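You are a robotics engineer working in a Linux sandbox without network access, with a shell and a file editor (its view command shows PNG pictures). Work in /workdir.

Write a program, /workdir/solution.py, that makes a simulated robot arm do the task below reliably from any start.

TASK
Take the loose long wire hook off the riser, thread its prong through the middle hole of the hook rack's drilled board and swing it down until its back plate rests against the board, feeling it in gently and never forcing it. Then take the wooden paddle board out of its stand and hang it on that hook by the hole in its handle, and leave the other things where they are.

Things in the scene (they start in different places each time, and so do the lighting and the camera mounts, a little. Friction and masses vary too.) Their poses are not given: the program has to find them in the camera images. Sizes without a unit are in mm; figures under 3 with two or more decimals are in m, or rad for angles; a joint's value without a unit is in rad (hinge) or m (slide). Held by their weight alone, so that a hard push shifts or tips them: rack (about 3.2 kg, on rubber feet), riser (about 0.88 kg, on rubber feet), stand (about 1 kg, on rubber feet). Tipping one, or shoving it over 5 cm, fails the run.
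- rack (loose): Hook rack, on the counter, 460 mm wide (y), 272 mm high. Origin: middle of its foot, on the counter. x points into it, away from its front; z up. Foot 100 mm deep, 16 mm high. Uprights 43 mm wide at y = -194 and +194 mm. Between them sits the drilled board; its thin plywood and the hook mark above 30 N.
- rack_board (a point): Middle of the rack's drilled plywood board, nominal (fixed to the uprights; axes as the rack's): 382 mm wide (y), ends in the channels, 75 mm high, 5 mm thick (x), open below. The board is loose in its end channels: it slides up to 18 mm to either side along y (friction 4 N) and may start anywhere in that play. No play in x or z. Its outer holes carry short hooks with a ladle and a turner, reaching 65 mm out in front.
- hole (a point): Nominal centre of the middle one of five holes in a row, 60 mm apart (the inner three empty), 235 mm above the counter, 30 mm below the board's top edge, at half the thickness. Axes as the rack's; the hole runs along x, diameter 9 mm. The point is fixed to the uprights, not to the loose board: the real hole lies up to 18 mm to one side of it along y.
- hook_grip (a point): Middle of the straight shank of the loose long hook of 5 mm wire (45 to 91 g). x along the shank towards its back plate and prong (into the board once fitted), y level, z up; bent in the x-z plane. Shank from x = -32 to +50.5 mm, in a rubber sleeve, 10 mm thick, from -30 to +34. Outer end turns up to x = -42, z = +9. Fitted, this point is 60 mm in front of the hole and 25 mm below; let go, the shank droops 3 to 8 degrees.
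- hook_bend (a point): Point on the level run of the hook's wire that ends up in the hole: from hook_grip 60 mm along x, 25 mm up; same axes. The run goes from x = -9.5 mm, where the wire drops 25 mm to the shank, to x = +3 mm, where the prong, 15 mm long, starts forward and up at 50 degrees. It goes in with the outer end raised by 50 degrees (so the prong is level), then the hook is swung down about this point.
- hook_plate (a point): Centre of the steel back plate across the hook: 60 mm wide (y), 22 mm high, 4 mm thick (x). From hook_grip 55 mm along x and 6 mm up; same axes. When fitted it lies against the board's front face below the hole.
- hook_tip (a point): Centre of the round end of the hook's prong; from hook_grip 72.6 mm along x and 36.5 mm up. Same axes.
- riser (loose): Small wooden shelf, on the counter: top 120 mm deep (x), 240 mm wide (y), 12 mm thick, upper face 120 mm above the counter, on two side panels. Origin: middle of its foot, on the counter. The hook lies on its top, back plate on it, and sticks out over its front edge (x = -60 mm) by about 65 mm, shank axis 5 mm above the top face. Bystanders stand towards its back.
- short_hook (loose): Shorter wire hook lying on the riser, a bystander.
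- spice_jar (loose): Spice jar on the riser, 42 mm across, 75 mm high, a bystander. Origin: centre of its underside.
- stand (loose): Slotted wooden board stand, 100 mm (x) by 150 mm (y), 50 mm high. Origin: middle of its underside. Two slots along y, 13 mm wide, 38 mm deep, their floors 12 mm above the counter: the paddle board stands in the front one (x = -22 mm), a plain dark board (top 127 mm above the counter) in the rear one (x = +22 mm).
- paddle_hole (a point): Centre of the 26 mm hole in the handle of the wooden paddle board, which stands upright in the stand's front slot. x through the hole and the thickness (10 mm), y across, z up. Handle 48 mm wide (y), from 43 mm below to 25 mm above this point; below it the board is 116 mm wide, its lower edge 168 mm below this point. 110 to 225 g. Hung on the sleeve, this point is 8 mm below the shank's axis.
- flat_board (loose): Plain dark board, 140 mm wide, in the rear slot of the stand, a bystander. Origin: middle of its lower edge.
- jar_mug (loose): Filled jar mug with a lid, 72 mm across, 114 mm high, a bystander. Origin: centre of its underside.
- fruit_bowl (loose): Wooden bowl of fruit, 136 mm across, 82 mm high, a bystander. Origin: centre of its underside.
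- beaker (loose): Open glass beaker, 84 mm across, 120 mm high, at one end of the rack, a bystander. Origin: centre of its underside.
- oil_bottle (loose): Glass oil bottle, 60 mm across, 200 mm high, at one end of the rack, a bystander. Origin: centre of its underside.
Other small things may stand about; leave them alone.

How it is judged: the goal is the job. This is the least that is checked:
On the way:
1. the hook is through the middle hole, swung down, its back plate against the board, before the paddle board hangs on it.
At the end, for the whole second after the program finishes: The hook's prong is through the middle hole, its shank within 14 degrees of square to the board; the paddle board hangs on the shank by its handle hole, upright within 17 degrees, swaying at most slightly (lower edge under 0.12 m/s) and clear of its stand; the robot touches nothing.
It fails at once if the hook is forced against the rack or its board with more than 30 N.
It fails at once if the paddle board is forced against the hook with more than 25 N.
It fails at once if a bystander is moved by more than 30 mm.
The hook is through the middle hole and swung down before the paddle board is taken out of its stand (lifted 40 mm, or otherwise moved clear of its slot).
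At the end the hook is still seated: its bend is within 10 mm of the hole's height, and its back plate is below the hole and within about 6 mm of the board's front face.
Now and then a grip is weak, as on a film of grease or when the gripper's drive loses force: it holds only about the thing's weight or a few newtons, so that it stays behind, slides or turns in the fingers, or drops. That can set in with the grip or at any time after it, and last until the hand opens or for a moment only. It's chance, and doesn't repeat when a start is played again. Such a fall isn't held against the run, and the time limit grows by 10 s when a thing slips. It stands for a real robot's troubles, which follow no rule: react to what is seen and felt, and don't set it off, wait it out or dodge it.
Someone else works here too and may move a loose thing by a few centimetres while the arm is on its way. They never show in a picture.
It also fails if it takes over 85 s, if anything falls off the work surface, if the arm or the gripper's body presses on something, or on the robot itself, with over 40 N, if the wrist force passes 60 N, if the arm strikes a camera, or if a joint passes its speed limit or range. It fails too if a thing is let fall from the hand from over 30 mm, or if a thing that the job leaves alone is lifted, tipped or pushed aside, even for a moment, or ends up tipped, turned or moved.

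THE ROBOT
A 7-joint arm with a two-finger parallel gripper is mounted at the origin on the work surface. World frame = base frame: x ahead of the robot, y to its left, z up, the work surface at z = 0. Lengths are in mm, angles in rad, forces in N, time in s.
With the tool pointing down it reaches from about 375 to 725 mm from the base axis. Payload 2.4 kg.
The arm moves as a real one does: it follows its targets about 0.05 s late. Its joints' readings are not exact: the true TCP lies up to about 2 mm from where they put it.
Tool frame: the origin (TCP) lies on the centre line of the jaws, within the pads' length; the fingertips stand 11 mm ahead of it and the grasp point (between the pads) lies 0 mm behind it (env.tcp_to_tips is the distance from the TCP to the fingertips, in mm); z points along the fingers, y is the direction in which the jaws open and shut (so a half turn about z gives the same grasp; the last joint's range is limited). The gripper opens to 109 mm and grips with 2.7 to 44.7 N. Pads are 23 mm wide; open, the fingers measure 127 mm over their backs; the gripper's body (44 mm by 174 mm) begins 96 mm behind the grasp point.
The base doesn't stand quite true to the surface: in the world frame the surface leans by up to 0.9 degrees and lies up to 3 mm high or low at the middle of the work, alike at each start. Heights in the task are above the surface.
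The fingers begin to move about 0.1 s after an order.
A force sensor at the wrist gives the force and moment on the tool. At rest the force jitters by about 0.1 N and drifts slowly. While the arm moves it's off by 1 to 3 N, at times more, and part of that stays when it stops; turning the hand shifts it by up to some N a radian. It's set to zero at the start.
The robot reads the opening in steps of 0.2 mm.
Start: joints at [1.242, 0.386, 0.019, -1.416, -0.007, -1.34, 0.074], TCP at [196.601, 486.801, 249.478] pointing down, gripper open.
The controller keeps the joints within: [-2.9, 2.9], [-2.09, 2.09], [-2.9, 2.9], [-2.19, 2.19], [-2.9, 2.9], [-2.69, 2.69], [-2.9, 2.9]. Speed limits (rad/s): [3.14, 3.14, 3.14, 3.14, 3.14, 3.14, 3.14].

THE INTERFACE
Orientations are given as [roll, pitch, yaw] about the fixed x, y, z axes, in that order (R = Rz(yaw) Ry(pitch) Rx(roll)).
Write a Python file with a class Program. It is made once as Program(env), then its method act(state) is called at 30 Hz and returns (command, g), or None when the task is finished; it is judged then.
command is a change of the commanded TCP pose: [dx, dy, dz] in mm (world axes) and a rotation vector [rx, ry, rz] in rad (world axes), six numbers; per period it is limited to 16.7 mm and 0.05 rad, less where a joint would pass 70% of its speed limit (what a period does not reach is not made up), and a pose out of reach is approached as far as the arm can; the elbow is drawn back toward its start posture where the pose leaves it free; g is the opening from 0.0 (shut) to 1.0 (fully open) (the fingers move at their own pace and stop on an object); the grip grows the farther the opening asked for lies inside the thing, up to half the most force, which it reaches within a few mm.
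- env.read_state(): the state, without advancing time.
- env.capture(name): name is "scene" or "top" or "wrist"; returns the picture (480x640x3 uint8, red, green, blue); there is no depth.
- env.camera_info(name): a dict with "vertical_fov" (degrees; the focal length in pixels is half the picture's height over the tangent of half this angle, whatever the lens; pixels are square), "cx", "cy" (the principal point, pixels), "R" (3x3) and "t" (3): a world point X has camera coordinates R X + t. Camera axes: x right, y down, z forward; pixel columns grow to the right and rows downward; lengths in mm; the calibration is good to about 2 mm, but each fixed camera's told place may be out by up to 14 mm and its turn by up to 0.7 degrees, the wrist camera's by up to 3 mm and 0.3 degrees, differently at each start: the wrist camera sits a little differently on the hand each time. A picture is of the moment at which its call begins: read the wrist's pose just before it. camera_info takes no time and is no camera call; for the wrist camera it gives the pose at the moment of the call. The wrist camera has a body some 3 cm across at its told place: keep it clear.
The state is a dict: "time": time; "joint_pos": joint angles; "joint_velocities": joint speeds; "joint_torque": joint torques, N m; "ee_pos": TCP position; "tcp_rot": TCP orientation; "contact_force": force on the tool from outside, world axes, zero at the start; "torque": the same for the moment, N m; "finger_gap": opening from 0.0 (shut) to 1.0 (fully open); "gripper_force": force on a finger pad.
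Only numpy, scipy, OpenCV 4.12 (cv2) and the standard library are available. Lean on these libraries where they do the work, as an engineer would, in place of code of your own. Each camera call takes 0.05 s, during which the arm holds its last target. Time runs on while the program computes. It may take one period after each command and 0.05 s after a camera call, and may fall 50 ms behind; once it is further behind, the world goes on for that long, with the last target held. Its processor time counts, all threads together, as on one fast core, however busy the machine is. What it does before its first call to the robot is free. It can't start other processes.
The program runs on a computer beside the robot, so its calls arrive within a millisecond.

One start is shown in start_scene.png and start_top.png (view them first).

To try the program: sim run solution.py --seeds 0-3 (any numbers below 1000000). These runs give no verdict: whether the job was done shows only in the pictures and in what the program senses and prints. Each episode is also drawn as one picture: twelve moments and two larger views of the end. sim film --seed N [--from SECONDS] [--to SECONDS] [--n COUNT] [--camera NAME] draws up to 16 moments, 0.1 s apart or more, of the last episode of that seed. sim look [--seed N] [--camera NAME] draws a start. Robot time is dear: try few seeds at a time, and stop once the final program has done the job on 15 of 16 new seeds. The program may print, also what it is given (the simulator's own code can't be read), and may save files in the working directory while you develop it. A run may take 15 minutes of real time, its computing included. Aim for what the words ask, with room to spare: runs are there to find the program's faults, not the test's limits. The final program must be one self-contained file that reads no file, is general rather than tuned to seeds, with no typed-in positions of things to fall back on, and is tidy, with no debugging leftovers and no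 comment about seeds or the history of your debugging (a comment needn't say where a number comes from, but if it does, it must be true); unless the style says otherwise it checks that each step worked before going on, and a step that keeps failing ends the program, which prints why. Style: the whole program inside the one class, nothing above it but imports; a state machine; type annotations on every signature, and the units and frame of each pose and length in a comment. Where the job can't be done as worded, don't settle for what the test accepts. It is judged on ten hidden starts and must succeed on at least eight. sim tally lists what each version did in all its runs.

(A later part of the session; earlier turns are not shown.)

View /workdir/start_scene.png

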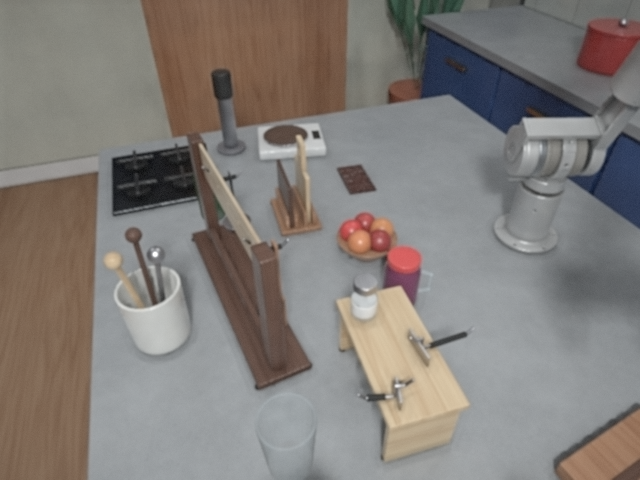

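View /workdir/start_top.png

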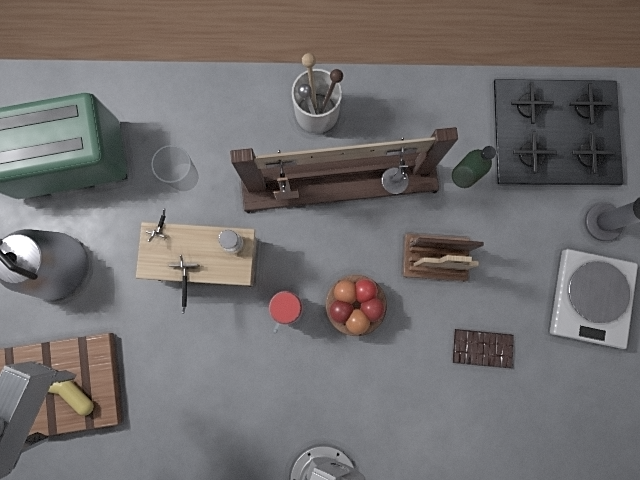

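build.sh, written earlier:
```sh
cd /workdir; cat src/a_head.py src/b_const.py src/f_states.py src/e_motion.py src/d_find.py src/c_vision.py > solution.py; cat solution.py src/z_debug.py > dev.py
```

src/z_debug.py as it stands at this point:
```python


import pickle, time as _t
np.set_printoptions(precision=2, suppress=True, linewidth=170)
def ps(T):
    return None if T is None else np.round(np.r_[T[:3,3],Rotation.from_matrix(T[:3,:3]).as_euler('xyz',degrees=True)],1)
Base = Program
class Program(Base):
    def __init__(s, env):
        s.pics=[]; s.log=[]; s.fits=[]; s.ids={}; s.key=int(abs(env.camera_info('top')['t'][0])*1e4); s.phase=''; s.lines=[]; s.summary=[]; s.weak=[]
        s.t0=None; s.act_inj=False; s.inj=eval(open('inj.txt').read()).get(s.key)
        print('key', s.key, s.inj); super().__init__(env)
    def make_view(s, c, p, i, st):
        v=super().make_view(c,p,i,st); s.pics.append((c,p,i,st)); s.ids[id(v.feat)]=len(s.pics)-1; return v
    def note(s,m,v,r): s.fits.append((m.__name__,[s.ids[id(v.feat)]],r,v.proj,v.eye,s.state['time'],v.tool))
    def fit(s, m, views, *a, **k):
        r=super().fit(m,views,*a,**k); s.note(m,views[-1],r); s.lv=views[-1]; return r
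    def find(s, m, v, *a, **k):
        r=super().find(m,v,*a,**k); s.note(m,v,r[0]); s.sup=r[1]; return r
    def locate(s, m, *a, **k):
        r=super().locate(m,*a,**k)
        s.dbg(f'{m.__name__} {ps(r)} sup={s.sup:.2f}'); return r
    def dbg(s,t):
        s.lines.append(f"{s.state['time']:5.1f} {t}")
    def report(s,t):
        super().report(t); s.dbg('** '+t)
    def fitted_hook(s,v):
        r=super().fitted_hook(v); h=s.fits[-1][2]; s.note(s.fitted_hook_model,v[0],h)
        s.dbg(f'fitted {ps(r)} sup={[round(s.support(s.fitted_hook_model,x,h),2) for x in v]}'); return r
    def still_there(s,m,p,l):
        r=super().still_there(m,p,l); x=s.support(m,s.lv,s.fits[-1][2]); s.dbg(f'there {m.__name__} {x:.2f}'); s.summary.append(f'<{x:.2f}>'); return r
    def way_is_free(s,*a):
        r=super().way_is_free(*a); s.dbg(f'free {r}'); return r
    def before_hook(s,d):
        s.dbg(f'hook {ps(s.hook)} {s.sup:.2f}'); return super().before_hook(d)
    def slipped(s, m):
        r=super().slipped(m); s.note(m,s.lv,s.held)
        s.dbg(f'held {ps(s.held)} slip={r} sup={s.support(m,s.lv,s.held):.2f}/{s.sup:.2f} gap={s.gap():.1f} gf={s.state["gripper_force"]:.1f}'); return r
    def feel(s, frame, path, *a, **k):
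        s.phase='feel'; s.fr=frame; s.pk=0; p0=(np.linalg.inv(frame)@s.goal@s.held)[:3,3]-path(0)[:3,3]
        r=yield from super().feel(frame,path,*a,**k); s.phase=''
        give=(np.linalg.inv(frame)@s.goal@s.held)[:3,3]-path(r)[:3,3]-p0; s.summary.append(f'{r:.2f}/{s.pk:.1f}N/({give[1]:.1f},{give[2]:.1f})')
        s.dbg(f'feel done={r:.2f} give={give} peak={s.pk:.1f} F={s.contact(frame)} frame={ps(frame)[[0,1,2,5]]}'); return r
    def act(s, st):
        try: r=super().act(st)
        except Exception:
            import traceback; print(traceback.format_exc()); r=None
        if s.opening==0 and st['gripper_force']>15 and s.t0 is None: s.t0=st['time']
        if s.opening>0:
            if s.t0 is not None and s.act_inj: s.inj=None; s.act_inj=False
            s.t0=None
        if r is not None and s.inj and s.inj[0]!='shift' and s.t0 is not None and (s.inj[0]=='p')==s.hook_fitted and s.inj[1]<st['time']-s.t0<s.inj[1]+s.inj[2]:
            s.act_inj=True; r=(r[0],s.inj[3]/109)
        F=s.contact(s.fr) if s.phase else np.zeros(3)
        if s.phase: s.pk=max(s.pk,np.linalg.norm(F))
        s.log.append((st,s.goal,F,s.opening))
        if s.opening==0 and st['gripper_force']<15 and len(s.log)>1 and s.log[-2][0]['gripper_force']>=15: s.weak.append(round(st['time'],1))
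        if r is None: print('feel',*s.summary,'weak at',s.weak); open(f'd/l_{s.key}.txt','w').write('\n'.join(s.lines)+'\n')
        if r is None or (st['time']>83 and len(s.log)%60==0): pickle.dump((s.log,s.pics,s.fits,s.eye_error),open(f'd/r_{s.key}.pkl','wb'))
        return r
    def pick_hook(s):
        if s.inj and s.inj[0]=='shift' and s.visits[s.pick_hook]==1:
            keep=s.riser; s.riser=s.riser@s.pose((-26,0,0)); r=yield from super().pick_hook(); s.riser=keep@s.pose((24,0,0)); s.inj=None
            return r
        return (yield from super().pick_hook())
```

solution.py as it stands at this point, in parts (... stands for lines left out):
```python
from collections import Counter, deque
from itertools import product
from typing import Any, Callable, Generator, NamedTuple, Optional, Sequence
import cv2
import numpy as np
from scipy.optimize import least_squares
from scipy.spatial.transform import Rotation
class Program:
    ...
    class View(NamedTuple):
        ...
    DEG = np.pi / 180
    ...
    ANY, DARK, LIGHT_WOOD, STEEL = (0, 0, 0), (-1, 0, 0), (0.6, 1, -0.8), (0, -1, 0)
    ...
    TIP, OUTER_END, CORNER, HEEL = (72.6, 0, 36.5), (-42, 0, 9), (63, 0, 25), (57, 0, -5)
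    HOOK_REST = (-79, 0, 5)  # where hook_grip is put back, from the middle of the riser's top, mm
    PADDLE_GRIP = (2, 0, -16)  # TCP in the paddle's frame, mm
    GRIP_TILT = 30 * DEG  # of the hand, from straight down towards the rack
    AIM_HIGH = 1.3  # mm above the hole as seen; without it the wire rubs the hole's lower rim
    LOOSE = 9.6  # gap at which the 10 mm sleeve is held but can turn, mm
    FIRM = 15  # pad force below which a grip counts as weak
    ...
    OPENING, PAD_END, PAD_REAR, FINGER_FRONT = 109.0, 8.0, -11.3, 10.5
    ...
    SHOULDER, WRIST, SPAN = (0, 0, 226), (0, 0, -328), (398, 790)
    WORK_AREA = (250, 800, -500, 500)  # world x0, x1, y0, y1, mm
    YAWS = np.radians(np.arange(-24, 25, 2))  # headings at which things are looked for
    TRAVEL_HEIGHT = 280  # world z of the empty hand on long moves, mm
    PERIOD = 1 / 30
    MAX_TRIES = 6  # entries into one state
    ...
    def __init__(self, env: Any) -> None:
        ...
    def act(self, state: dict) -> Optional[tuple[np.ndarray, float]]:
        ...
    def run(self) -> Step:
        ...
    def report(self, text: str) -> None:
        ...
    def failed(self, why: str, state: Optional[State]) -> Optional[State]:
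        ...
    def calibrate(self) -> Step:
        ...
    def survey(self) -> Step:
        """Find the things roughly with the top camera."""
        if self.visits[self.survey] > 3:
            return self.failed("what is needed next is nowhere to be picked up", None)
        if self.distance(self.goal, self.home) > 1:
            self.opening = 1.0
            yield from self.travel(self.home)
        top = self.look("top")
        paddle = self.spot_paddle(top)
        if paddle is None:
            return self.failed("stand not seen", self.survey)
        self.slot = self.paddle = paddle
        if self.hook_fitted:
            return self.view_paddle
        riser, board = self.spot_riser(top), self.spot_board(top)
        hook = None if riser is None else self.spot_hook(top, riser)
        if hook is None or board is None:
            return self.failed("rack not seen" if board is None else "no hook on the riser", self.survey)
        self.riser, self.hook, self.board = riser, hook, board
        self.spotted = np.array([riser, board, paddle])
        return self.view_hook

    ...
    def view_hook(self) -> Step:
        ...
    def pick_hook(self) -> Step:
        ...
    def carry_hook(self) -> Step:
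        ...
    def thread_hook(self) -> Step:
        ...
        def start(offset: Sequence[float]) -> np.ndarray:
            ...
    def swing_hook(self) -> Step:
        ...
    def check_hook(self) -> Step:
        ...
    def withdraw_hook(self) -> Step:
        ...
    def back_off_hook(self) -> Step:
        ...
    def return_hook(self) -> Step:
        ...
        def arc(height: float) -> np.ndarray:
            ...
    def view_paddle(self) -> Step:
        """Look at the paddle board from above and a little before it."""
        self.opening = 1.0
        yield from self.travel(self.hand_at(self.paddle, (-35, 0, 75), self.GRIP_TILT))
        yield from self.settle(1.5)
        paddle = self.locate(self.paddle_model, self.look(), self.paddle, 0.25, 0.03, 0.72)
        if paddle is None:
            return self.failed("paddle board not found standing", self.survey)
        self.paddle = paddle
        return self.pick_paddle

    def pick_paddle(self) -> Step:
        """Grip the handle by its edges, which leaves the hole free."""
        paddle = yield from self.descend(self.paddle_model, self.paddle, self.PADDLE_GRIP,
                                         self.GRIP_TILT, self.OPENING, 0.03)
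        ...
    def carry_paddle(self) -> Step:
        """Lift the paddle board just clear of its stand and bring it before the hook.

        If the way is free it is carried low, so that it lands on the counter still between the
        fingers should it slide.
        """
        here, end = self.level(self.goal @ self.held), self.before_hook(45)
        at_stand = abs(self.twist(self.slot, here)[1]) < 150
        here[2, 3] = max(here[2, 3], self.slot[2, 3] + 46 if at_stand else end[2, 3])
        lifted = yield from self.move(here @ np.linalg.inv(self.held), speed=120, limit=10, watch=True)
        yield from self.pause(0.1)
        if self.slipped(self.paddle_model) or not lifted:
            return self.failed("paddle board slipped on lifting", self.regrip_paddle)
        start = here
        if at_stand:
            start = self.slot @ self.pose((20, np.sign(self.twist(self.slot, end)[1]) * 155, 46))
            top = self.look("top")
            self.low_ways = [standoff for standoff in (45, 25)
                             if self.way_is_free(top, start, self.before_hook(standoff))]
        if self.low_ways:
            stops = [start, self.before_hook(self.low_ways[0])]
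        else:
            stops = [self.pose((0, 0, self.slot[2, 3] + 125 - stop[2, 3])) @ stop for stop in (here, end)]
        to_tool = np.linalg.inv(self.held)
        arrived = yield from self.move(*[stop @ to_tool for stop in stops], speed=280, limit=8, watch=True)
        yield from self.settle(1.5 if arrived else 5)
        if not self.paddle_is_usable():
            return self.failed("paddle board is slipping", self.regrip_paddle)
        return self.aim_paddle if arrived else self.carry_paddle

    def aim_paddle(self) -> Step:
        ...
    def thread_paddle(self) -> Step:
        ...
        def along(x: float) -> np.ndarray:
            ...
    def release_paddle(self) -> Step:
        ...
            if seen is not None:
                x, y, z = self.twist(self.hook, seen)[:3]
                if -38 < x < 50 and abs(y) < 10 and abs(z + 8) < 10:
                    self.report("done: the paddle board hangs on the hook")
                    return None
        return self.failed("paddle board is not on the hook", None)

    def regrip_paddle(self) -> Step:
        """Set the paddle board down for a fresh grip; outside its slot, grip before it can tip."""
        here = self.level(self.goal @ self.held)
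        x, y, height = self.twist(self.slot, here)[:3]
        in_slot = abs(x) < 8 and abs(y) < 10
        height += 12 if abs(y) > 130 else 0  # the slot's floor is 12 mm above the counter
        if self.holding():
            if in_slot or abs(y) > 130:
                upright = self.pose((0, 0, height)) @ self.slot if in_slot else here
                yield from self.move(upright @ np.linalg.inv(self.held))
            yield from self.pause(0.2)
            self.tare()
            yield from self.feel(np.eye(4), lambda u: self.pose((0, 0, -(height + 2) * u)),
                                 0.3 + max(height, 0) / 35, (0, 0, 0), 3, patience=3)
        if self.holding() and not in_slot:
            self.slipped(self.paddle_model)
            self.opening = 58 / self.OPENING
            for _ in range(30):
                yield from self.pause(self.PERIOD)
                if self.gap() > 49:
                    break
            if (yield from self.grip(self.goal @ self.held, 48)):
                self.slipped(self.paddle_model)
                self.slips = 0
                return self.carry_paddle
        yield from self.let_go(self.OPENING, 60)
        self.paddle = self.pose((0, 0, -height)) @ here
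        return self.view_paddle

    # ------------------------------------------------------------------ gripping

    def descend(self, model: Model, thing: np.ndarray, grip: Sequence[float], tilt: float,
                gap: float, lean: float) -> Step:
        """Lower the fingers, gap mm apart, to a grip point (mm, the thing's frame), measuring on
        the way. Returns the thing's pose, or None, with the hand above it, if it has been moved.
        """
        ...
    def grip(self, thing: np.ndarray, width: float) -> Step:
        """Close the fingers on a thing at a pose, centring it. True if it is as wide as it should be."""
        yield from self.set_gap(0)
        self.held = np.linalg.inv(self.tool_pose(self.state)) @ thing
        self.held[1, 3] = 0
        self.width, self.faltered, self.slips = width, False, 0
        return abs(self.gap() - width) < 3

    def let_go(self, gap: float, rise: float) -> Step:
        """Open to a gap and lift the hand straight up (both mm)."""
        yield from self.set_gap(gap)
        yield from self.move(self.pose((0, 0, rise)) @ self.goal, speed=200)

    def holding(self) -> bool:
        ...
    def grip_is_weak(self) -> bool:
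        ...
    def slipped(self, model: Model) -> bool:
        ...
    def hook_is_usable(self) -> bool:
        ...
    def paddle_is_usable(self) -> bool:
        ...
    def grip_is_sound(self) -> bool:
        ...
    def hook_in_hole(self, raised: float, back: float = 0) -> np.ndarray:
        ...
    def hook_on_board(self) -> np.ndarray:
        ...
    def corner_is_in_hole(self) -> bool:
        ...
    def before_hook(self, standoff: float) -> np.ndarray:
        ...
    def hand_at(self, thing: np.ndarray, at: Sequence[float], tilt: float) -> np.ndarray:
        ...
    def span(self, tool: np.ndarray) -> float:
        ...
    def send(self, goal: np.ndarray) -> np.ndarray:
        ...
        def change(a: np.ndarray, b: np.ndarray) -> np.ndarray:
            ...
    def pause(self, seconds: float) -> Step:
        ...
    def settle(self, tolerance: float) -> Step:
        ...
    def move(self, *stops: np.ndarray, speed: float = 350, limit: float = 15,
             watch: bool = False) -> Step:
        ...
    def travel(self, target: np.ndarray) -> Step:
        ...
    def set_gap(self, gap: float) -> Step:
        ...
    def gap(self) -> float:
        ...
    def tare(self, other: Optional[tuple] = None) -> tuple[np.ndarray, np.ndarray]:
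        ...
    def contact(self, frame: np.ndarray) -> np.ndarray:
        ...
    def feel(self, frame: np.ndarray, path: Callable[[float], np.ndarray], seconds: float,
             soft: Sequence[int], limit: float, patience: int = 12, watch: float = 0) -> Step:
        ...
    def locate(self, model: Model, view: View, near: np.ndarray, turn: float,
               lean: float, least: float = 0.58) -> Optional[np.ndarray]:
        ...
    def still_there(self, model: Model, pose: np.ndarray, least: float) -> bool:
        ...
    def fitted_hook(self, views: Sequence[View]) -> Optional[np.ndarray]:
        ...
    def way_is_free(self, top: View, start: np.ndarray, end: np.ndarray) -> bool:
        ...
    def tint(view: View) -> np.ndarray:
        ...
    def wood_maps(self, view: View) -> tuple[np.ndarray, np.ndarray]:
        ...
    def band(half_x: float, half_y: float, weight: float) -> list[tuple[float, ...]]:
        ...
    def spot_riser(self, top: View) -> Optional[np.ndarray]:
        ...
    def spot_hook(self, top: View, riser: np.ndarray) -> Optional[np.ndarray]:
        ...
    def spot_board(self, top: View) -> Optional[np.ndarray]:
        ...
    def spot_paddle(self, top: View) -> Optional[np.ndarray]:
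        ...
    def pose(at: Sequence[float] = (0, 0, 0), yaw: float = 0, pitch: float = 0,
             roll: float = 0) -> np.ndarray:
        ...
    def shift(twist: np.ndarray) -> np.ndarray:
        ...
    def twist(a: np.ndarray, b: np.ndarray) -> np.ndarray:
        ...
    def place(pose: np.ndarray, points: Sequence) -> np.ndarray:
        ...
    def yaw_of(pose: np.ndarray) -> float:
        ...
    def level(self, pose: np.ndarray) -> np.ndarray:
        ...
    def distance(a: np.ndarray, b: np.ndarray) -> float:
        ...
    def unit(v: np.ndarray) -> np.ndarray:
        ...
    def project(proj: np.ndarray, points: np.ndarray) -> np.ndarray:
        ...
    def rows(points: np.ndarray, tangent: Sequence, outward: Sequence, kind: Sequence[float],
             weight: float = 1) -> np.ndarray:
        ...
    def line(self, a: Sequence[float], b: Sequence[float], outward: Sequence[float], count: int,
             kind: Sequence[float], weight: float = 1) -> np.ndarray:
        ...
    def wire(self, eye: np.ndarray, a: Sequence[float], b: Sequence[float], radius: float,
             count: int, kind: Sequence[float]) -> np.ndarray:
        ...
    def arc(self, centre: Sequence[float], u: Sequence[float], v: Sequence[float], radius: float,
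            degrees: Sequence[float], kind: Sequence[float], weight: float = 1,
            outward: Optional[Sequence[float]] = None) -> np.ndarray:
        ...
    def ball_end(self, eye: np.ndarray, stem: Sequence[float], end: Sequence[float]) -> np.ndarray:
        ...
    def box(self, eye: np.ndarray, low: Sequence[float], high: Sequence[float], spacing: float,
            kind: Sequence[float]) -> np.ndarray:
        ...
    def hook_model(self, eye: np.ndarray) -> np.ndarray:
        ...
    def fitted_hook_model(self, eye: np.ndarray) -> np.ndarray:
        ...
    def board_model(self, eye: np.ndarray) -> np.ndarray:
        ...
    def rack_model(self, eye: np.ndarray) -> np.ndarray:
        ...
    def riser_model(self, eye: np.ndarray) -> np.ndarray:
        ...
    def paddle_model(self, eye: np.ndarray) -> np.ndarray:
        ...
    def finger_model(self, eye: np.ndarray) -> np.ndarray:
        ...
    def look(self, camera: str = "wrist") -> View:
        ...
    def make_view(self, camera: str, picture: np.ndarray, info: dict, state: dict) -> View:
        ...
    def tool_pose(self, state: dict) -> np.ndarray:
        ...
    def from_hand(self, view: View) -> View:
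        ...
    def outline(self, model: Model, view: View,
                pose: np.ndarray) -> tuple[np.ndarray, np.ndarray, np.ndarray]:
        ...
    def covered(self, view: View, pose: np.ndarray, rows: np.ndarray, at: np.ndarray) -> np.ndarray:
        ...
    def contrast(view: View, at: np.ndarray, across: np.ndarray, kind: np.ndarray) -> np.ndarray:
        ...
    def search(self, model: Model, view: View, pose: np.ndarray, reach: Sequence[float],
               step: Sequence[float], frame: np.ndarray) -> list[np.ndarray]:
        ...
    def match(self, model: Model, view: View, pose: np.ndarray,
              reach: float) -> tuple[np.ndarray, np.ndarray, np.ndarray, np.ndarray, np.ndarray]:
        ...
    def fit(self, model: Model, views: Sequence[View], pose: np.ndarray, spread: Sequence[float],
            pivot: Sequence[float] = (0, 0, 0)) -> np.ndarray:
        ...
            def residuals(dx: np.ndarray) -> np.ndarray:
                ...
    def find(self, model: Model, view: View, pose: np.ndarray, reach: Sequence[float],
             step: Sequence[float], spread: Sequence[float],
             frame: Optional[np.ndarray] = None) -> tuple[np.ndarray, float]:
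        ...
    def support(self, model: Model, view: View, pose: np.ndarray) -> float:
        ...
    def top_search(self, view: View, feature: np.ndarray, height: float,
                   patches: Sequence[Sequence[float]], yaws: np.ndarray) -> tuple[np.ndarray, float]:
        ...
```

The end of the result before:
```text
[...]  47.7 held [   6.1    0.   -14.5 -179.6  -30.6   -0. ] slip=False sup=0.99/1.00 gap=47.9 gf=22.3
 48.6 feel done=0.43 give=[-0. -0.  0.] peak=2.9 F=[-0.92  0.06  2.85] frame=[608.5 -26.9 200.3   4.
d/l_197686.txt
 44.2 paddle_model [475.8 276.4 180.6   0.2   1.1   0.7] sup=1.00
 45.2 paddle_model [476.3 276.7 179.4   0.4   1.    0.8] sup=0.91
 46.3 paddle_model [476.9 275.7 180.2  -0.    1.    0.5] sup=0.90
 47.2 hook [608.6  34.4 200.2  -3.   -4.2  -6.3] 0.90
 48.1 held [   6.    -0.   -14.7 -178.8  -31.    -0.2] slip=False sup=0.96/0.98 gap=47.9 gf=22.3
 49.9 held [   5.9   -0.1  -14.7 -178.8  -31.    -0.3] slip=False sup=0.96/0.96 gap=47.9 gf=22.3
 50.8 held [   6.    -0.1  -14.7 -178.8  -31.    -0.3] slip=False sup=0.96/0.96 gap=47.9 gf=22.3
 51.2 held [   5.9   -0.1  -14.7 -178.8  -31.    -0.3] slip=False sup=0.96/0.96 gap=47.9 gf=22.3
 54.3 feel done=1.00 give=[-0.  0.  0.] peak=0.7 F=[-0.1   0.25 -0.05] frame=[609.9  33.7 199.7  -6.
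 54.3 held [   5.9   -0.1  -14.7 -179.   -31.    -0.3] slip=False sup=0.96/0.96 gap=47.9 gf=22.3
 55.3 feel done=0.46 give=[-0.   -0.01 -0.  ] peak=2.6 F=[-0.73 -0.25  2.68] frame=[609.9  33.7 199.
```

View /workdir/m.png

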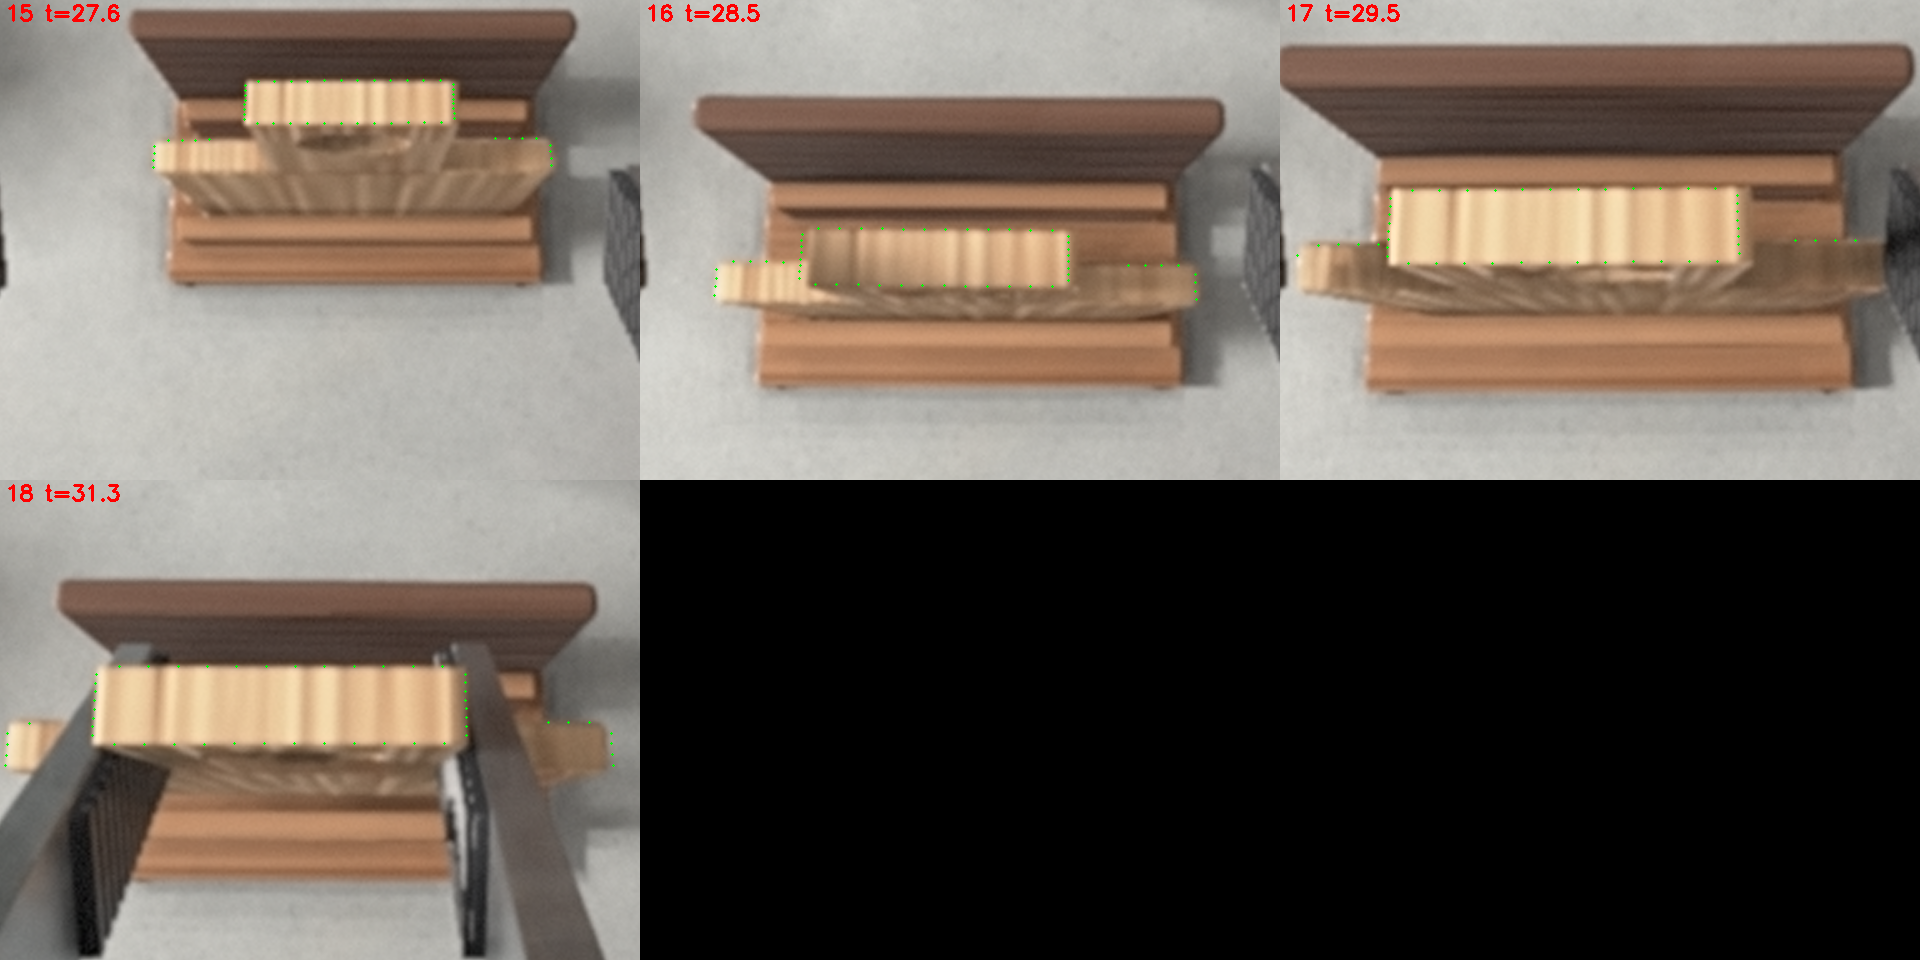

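```bash
cd /workdir && cat > t.py <<'EOF'
import glob
files={f:open(f).read() for f in glob.glob('src/*.py')}
def R(a,b):
    hits=[f for f in files if a in files[f]]
    assert len(hits)==1 and files[hits[0]].count(a)==1,(a,hits)
    files[hits[0]]=files[hits[0]].replace(a,b)
R("""        self.paddle = paddle
        if abs(self.twist(self.slot, paddle)[1]) < 100:
            self.slot = self.level(paddle)
        if not (yield from self.grip(paddle, 48)):
            yield from self.let_go(self.OPENING, 60)
            return self.failed("missed the handle", self.view_paddle)
        return self.carry_paddle
""","""        self.paddle = paddle
        if not (yield from self.grip_paddle(paddle)):
            yield from self.let_go(self.OPENING, 60)
            return self.failed("missed the handle", self.view_paddle)
        if abs(self.twist(self.slot, paddle)[1]) < 100:
            self.slot = self.level(self.goal @ self.held)
        return self.carry_paddle
""")
R("""        here[2, 3] = max(here[2, 3], self.slot[2, 3] + 46 if at_stand else end[2, 3])
        lifted = yield from self.move(here @ np.linalg.inv(self.held), speed=120, limit=10, watch=True)
""","""        rise = self.pose((0, 0, max((self.slot[2, 3] + 46 if at_stand else end[2, 3]) - here[2, 3], 0)))
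        lifted = yield from self.move(rise @ self.goal, speed=120, limit=10, watch=True)
""")
R("""        start = here
        if at_stand:""","""        start = rise @ here
        if at_stand:""")
s=files['src/f_states.py']
a=s.index("    def regrip_paddle"); b=s.index("    # ------------------------------------------------------------------ gripping")
files['src/f_states.py']=s[:a]+'''    def regrip_paddle(self) -> Step:
        """Set the paddle board down for a fresh grip; outside its slot, grip before it can tip."""
        here = self.level(self.goal @ self.held)
        x, y, _ = self.twist(self.slot, here)[:3]
        floor = self.slot[2, 3] - (12 if abs(y) > 130 else 0)  # world z of the hole once it stands, mm
        in_slot = False
        if self.holding() and abs(x) < 8 and abs(y) < 15:
            in_slot = yield from self.lower_into_slot()
        elif self.holding():
            if abs(y) > 130:
                yield from self.move(here @ np.linalg.inv(self.held))
            yield from self.lower_paddle(floor)
        if self.holding() and not in_slot:
            self.opening = 58 / self.OPENING
            for _ in range(30):
                yield from self.pause(self.PERIOD)
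                if self.gap() > 49:
                    break
            if (yield from self.grip_paddle(self.goal @ self.held)):
                return self.carry_paddle
        yield from self.let_go(self.OPENING, 60)
        self.paddle = self.pose((0, 0, floor - here[2, 3])) @ here
        return self.view_paddle

'''+s[b:]
R("""    def let_go(self, gap""",'''    def grip_paddle(self, paddle: np.ndarray) -> Step:
        """Grip the handle and measure how it sits, so that a later change is a slip."""
        if not (yield from self.grip(paddle, 48)):
            return False
        self.slipped(self.paddle_model)
        self.slips = 0
        return True

    def lower_paddle(self, floor: float) -> Step:
        """Lower the paddle board until it stands on something, at most to where its hole is at
        world z = floor (mm). Returns how far above that it is (mm).
        """
        height = (self.goal @ self.held)[2, 3] - floor
        yield from self.pause(0.2)
        self.tare()
        yield from self.feel(np.eye(4), lambda u: self.pose((0, 0, -(height + 2) * u)),
                             0.3 + max(height, 0) / 25, (1, 1, 0), 3, patience=3)
        self.slipped(self.paddle_model)
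        return (self.goal @ self.held)[2, 3] - floor

    def lower_into_slot(self) -> Step:
        """Feel for the slot to either side if the paddle board lands on its rim. True once it is in."""
        for aside in (2.5, -5, 7.5, -10, 12.5, -15, 7.5):
            height = yield from self.lower_paddle(self.slot[2, 3])
            if height < 25 or not self.holding():
                return True
            up = self.pose((0, 0, 4)) @ self.goal
            yield from self.move(up, self.pose(aside * self.slot[:3, 0]) @ up)
        return (yield from self.lower_paddle(self.slot[2, 3])) < 25

    def let_go(self, gap''')
R("for stop in (here, end)]","for stop in (start, end)]") if False else None
R("""    def pick_hook(s):""","""    def carry_paddle(s):
        if s.inj and s.inj[0]=='rim':
            d=s.inj[1]; s.inj=None
            yield from s.move(s.pose((0,0,46))@s.goal,speed=120); yield from s.move(s.pose(d*s.slot[:3,0])@s.goal); return s.regrip_paddle
        return (yield from super().carry_paddle())
    def pick_hook(s):""")
R("s.inj[0]!='shift'","s.inj[0] in 'hp'")
for f,s in files.items(): open(f,'w').write(s)
EOF
python3 t.py && sh build.sh && echo "{17663:('rim',-5)}" > inj.txt && sim run dev.py --seeds 112,104 | cut -c1-360; sed -n '/def carry_paddle/,/def aim_paddle/p' solution.py
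```

```text
seed 112: ran (43.18 s, 0.87 s of it while the program computed)
  peaks (forces smoothed over 0.04 s; joint_speed as a share of its limit): {'wrist_N': 6.72, 'joint_speed': 0.66}
  printed:
    key 140791 None
     25.9 s: hook fitted
     41.8 s: done: the paddle board hangs on the hook
    feel 1.00/0.5N/(0.0,-0.0) <0.96> 1.00/2.1N/(0.0,0.1) 0.27/2.9N/(0.1,0.0) 1.00/0.8N/(0.0,0.0) 0.37/2.7N/(-0.0,0.0) <0.84> weak at []
seed 104: ran (54.3 s, 0.77 s of it while the program computed)
  peaks (forces smoothed over 0.04 s; joint_speed as a share of its limit): {'wrist_N': 8.68, 'joint_speed': 0.56}
  printed:
    key 17663 ('rim', -5)
     25.8 s: hook fitted
     52.9 s: done: the paddle board hangs on the hook
    feel 1.00/1.6N/(0.0,0.2) <0.80> 1.00/3.0N/(0.0,0.3) 0.05/4.4N/(-0.0,0.0) 0.16/7.5N/(-0.1,0.0) 0.12/7.6N/(-0.1,0.0) 0.10/9.8N/(-0.1,0.0) 0.93/7.1N/(-0.1,0.0) 1.00/0.8N/(-0.0,0.0) 0.42/2.9N/(0.0,-0.0) <0.82> weak at [10.3]
seed 104 drawn, picture: /workdir/pics/film_72_104.png
seed 112 drawn, picture: /workdir/pics/film_72_112.png
2 run
    def carry_paddle(self) -> Step:
        """Lift the paddle board just clear of its stand and bring it before the hook.

        If the way is free it is carried low, so that it lands on the counter still between the
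        fingers should it slide.
        """
        here, end = self.level(self.goal @ self.held), self.before_hook(45)
        at_stand = abs(self.twist(self.slot, here)[1]) < 150
        rise = self.pose((0, 0, max((self.slot[2, 3] + 46 if at_stand else end[2, 3]) - here[2, 3], 0)))
        lifted = yield from self.move(rise @ self.goal, speed=120, limit=10, watch=True)
        yield from self.pause(0.1)
        if self.slipped(self.paddle_model) or not lifted:
            return self.failed("paddle board slipped on lifting", self.regrip_paddle)
        start = rise @ here
        if at_stand:
            start = self.slot @ self.pose((20, np.sign(self.twist(self.slot, end)[1]) * 155, 46))
            top = self.look("top")
            self.low_ways = [standoff for standoff in (45, 25)
                             if self.way_is_free(top, start, self.before_hook(standoff))]
        if self.low_ways:
            stops = [start, self.before_hook(self.low_ways[0])]
        else:
            stops = [self.pose((0, 0, self.slot[2, 3] + 125 - stop[2, 3])) @ stop for stop in (here, end)]
        to_tool = np.linalg.inv(self.held)
        arrived = yield from self.move(*[stop @ to_tool for stop in stops], speed=280, limit=8, watch=True)
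        yield from self.settle(1.5 if arrived else 5)
        if not self.paddle_is_usable():
            return self.failed("paddle board is slipping", self.regrip_paddle)
        return self.aim_paddle if arrived else self.carry_paddle

    def aim_paddle(self) -> Step:
```

```bash
cd /workdir && echo "{}" > inj.txt && md5sum solution.py && sim run solution.py --seeds 116-123 | cut -c1-220 | grep -v drawn
```

```text
3cd39af2690523364b686a8d15c20948  solution.py
seed 116: ran (42.93 s, 0.74 s of it while the program computed)
  peaks (forces smoothed over 0.04 s; joint_speed as a share of its limit): {'wrist_N': 5.61, 'joint_speed': 0.59}
  printed:
     24.8 s: hook fitted
     41.6 s: done: the paddle board hangs on the hook
seed 117: ran (43.55 s, 0.7 s of it while the program computed)
  peaks (forces smoothed over 0.04 s; joint_speed as a share of its limit): {'wrist_N': 5.49, 'joint_speed': 0.48}; upsets: ['rack was moved 29 mm at 9.7 s']
  printed:
     25.4 s: hook fitted
     42.2 s: done: the paddle board hangs on the hook
seed 118: ran (43.02 s, 0.8 s of it while the program computed)
  peaks (forces smoothed over 0.04 s; joint_speed as a share of its limit): {'wrist_N': 6.45, 'joint_speed': 0.54}
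  printed:
     25.9 s: hook fitted
     41.7 s: done: the paddle board hangs on the hook
seed 119: ran (42.86 s, 0.84 s of it while the program computed)
  peaks (forces smoothed over 0.04 s; joint_speed as a share of its limit): {'wrist_N': 7.15, 'joint_speed': 0.5}
  printed:
     24.5 s: hook fitted
     41.5 s: done: the paddle board hangs on the hook
seed 120: ran (43.53 s, 0.88 s of it while the program computed)
  peaks (forces smoothed over 0.04 s; joint_speed as a share of its limit): {'wrist_N': 5.62, 'joint_speed': 0.48}
  printed:
     25.3 s: hook fitted
     42.2 s: done: the paddle board hangs on the hook
seed 121: ran (44.55 s, 0.93 s of it while the program computed)
  peaks (forces smoothed over 0.04 s; joint_speed as a share of its limit): {'wrist_N': 6.85, 'joint_speed': 0.46}
  printed:
     26.1 s: hook fitted
     43.2 s: done: the paddle board hangs on the hook
seed 122: ran (43.16 s, 0.74 s of it while the program computed)
  peaks (forces smoothed over 0.04 s; joint_speed as a share of its limit): {'wrist_N': 5.62, 'joint_speed': 0.59}
  printed:
     24.9 s: hook fitted
     41.8 s: done: the paddle board hangs on the hook
seed 123: ran (43.69 s, 0.68 s of it while the program computed)
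  peaks (forces smoothed over 0.04 s; joint_speed as a share of its limit): {'wrist_N': 5.2, 'joint_speed': 0.52}; upsets: ['rack was moved 18 mm at 9.9 s']
  printed:
     24.7 s: hook fitted
     42.3 s: done: the paddle board hangs on the hook
8 run
```

```bash
cd /workdir && sim run solution.py --seeds 124-131 | cut -c1-220 | grep -v drawn; sim tally | tail -4
cat > ends.py <<'EOF'
import cv2,glob,sys,os,numpy as np
O=[]
for s in range(int(sys.argv[1]),int(sys.argv[2])+1):
    f=max(glob.glob(f'pics/film_*_{s}.png'),key=os.path.getmtime); im=cv2.imread(f)
    w=cv2.resize(im[675:,:600],(400,300),interpolation=cv2.INTER_AREA); sc=cv2.resize(im[450+30:675,900+60:1200-45],(300,300),interpolation=cv2.INTER_CUBIC)
    o=np.hstack([w,sc]); cv2.putText(o,str(s),(330,25),0,.8,(0,0,255),2); O.append(o)
cv2.imwrite(sys.argv[3],np.vstack([np.hstack(O[i:i+2]) for i in range(0,len(O),2)]))
EOF
python3 ends.py 116 123 e1.png; python3 ends.py 124 131 e2.png
```

```text
seed 124: ran (41.65 s, 0.82 s of it while the program computed)
  peaks (forces smoothed over 0.04 s; joint_speed as a share of its limit): {'wrist_N': 5.43, 'joint_speed': 0.67}
  printed:
     23.9 s: hook fitted
     40.3 s: done: the paddle board hangs on the hook
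seed 125: ran (57.43 s, 0.88 s of it while the program computed)
  peaks (forces smoothed over 0.04 s; joint_speed as a share of its limit): {'wrist_N': 6.73, 'joint_speed': 0.49}; upsets: ['rack was moved 32 mm at 19.2 s']
  printed:
     23.1 s: rack has been moved; next: withdraw_hook
     39.2 s: hook fitted
     56.1 s: done: the paddle board hangs on the hook
seed 126: ran (42.18 s, 0.87 s of it while the program computed)
  peaks (forces smoothed over 0.04 s; joint_speed as a share of its limit): {'wrist_N': 6.34, 'joint_speed': 0.5}
  printed:
     24.7 s: hook fitted
     40.8 s: done: the paddle board hangs on the hook
seed 127: ran (43.25 s, 0.93 s of it while the program computed)
  peaks (forces smoothed over 0.04 s; joint_speed as a share of its limit): {'wrist_N': 5.28, 'joint_speed': 0.47}
  printed:
     25.3 s: hook fitted
     41.9 s: done: the paddle board hangs on the hook
seed 128: ran (44.29 s, 0.88 s of it while the program computed)
  peaks (forces smoothed over 0.04 s; joint_speed as a share of its limit): {'wrist_N': 6.58, 'joint_speed': 0.5}
  printed:
     25.5 s: hook fitted
     42.9 s: done: the paddle board hangs on the hook
seed 129: ran (43.67 s, 0.85 s of it while the program computed)
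  peaks (forces smoothed over 0.04 s; joint_speed as a share of its limit): {'wrist_N': 5.75, 'joint_speed': 0.72}
  printed:
     25.6 s: hook fitted
     42.3 s: done: the paddle board hangs on the hook
seed 130: ran (46.04 s, 0.72 s of it while the program computed)
  peaks (forces smoothed over 0.04 s; joint_speed as a share of its limit): {'wrist_N': 7.1, 'joint_speed': 0.56}; upsets: ['rack was moved 34 mm at 10.1 s']
  printed:
     28.0 s: hook fitted
     44.7 s: done: the paddle board hangs on the hook
seed 131: ran (43.96 s, 0.74 s of it while the program computed)
  peaks (forces smoothed over 0.04 s; joint_speed as a share of its limit): {'wrist_N': 4.99, 'joint_speed': 0.57}
  printed:
     24.9 s: hook fitted
     42.6 s: done: the paddle board hangs on the hook
8 run
version 16, dev.py: 5 runs, on seeds 104-107,112; peak wrist force 8 N, highest fall 28 mm, largest shift of a thing to be left alone 0 mm
version 17, solution.py: 8 runs, on seeds 108-115; peak wrist force 7 N, highest fall 20 mm, largest shift of a thing to be left alone 0 mm
version 18, dev.py: 2 runs, on seeds 104,112; peak wrist force 9 N, highest fall 1 mm, largest shift of a thing to be left alone 0 mm
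version 19, solution.py as it stands: 16 runs, on seeds 116-131; peak wrist force 7 N, highest fall 1 mm, largest shift of a thing to be left alone 0 mm
```

View /workdir/e1.png

View /workdir/e2.png

```bash
cd /workdir && python3 - <<'EOF'
import ast,re
s=open('solution.py').read();t=ast.parse(s)
print([type(n).__name__ for n in t.body], max(map(len,s.split('\n'))), s.count('\n'))
for n in ast.walk(t):
    if isinstance(n,ast.FunctionDef):
        if n.returns is None or any(a.annotation is None and a.arg!='self' for a in n.args.args): print('unannotated',n.name)
        if len(re.findall(r'\b'+n.name+r'\b',s))<2: print('unused',n.name)
print(re.findall(r'(?i)seed|debug|open\(|pickle',s))
EOF
md5sum solution.py; sim tally | tail -8
```

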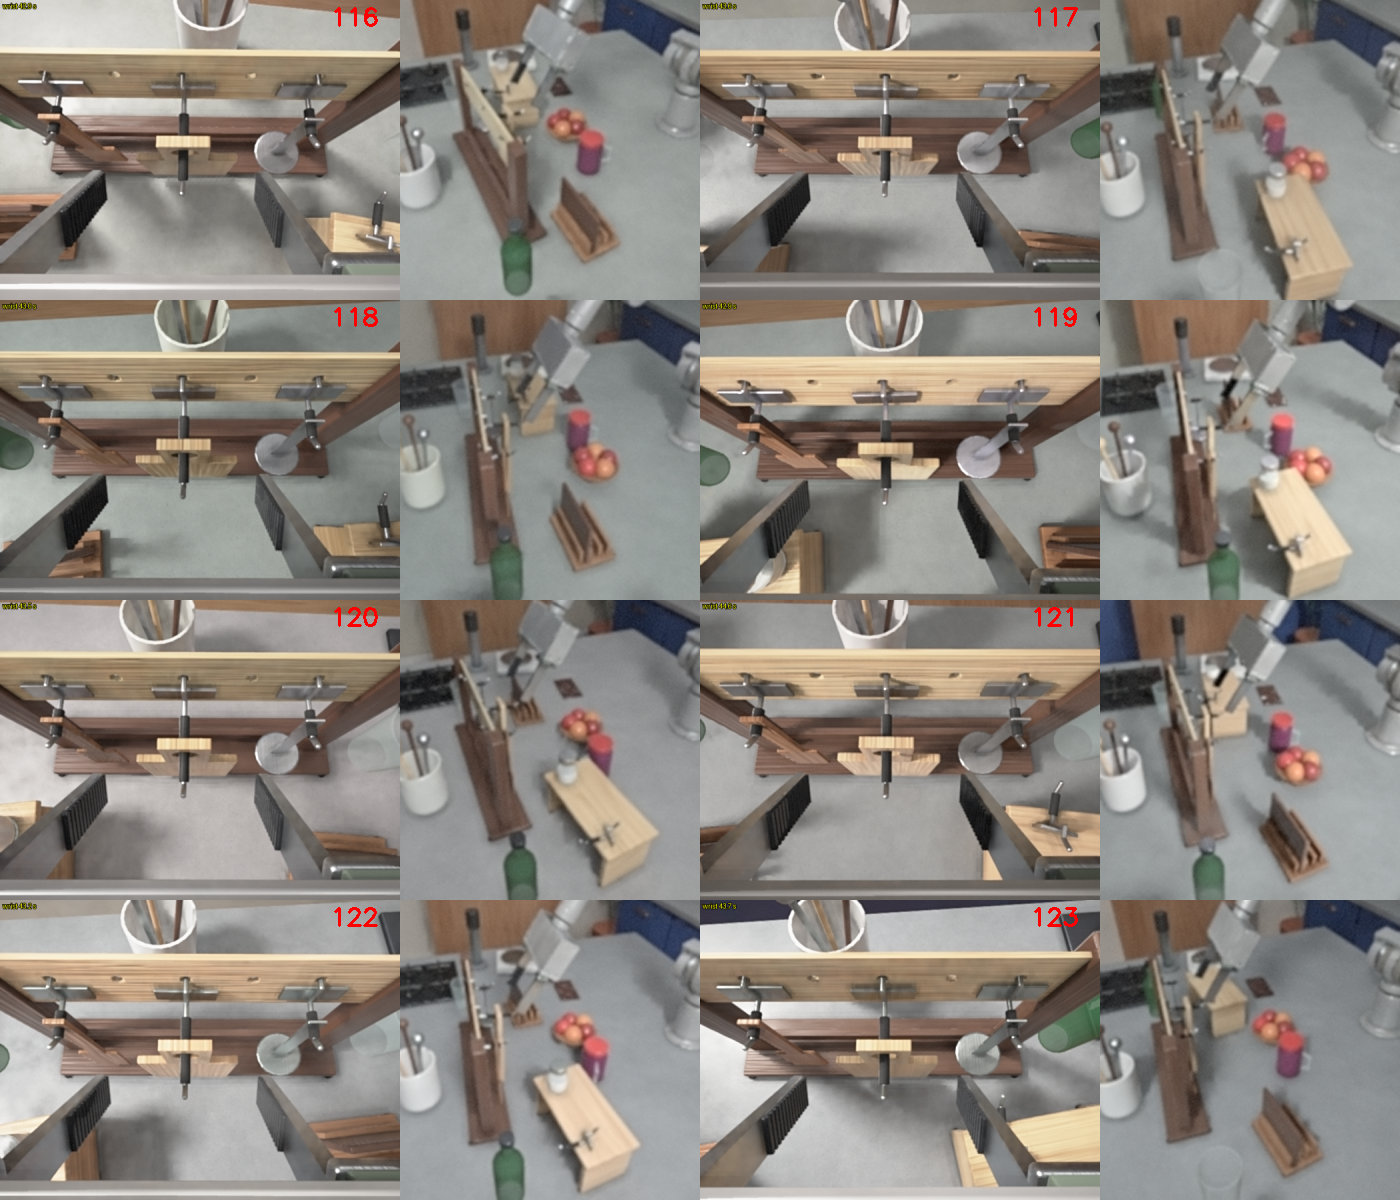

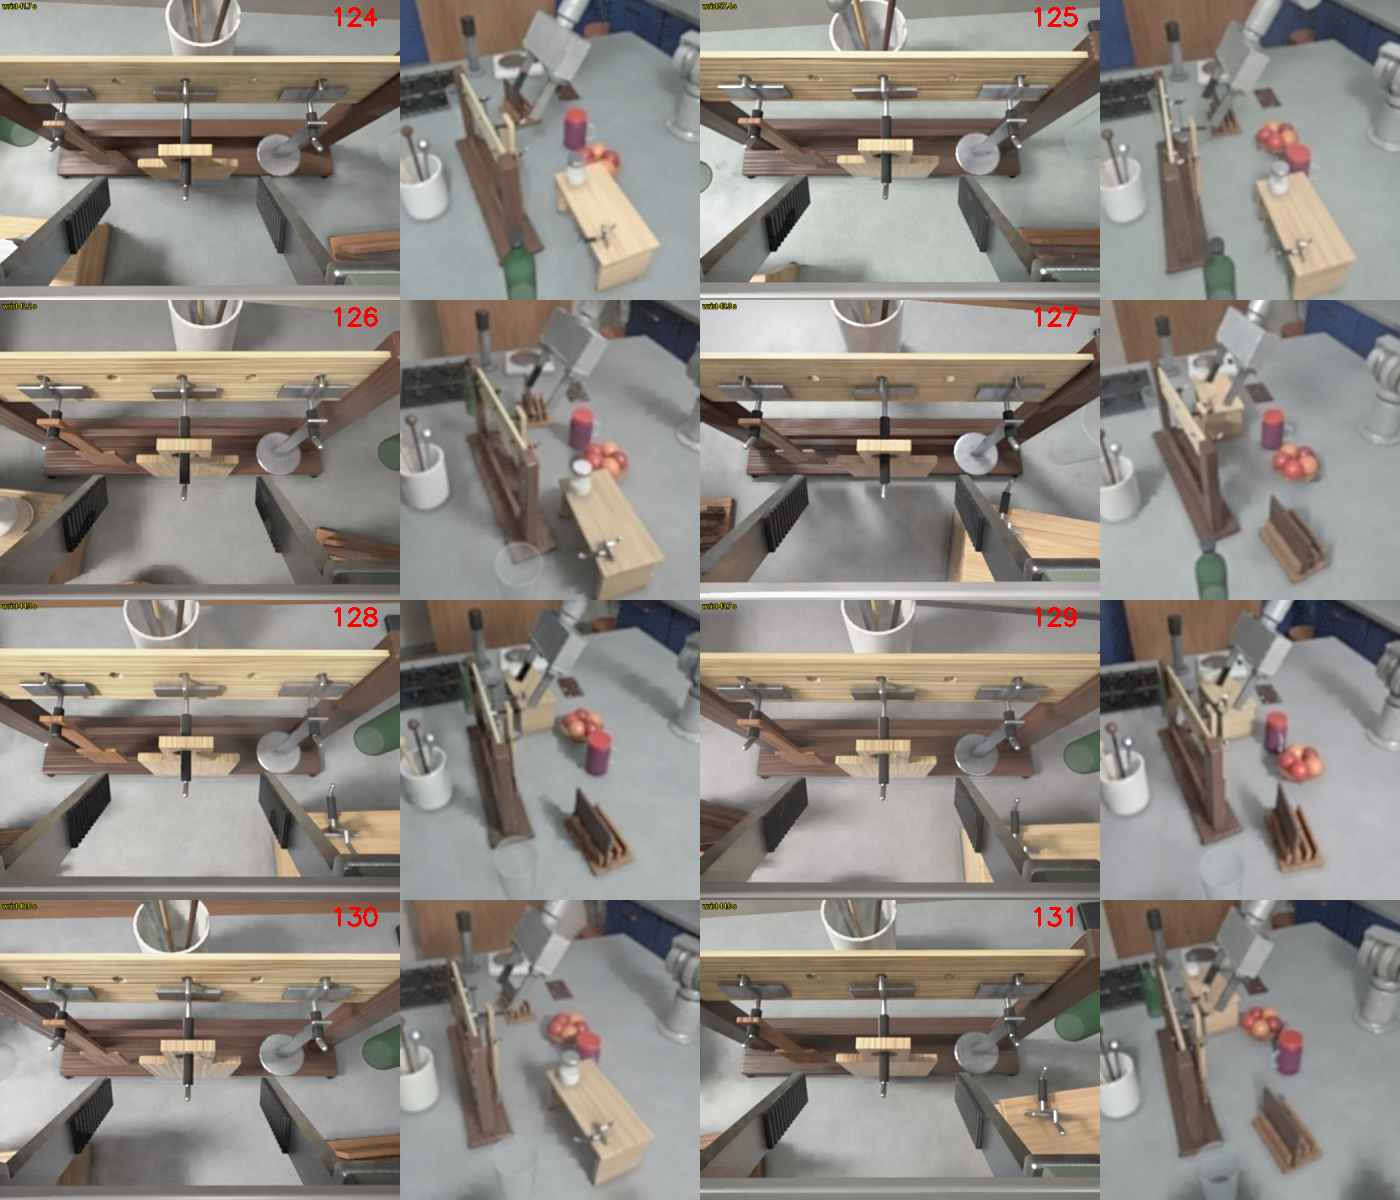

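```text
['ImportFrom', 'ImportFrom', 'ImportFrom', 'Import', 'Import', 'ImportFrom', 'ImportFrom', 'ClassDef'] 110 1226
unused __init__
unused act
[]
3cd39af2690523364b686a8d15c20948  solution.py
version 12, dev.py: 3 runs, on seeds 11,14-15; peak wrist force 7 N, highest fall 15 mm, largest shift of a thing to be left alone 0 mm
version 13, solution.py: 4 runs, on seeds 100-103; peak wrist force 7 N, highest fall 160 mm, largest shift of a thing to be left alone 0 mm
version 14, dev.py: 2 runs, on seeds 102-103; peak wrist force 7 N, highest fall 159 mm, largest shift of a thing to be left alone 0 mm
version 15, dev.py: 2 runs, on seeds 102-103; peak wrist force 7 N, highest fall 1 mm, largest shift of a thing to be left alone 0 mm
version 16, dev.py: 5 runs, on seeds 104-107,112; peak wrist force 8 N, highest fall 28 mm, largest shift of a thing to be left alone 0 mm
version 17, solution.py: 8 runs, on seeds 108-115; peak wrist force 7 N, highest fall 20 mm, largest shift of a thing to be left alone 0 mm
version 18, dev.py: 2 runs, on seeds 104,112; peak wrist force 9 N, highest fall 1 mm, largest shift of a thing to be left alone 0 mm
version 19, solution.py as it stands: 16 runs, on seeds 116-131; peak wrist force 7 N, highest fall 1 mm, largest shift of a thing to be left alone 0 mm
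```

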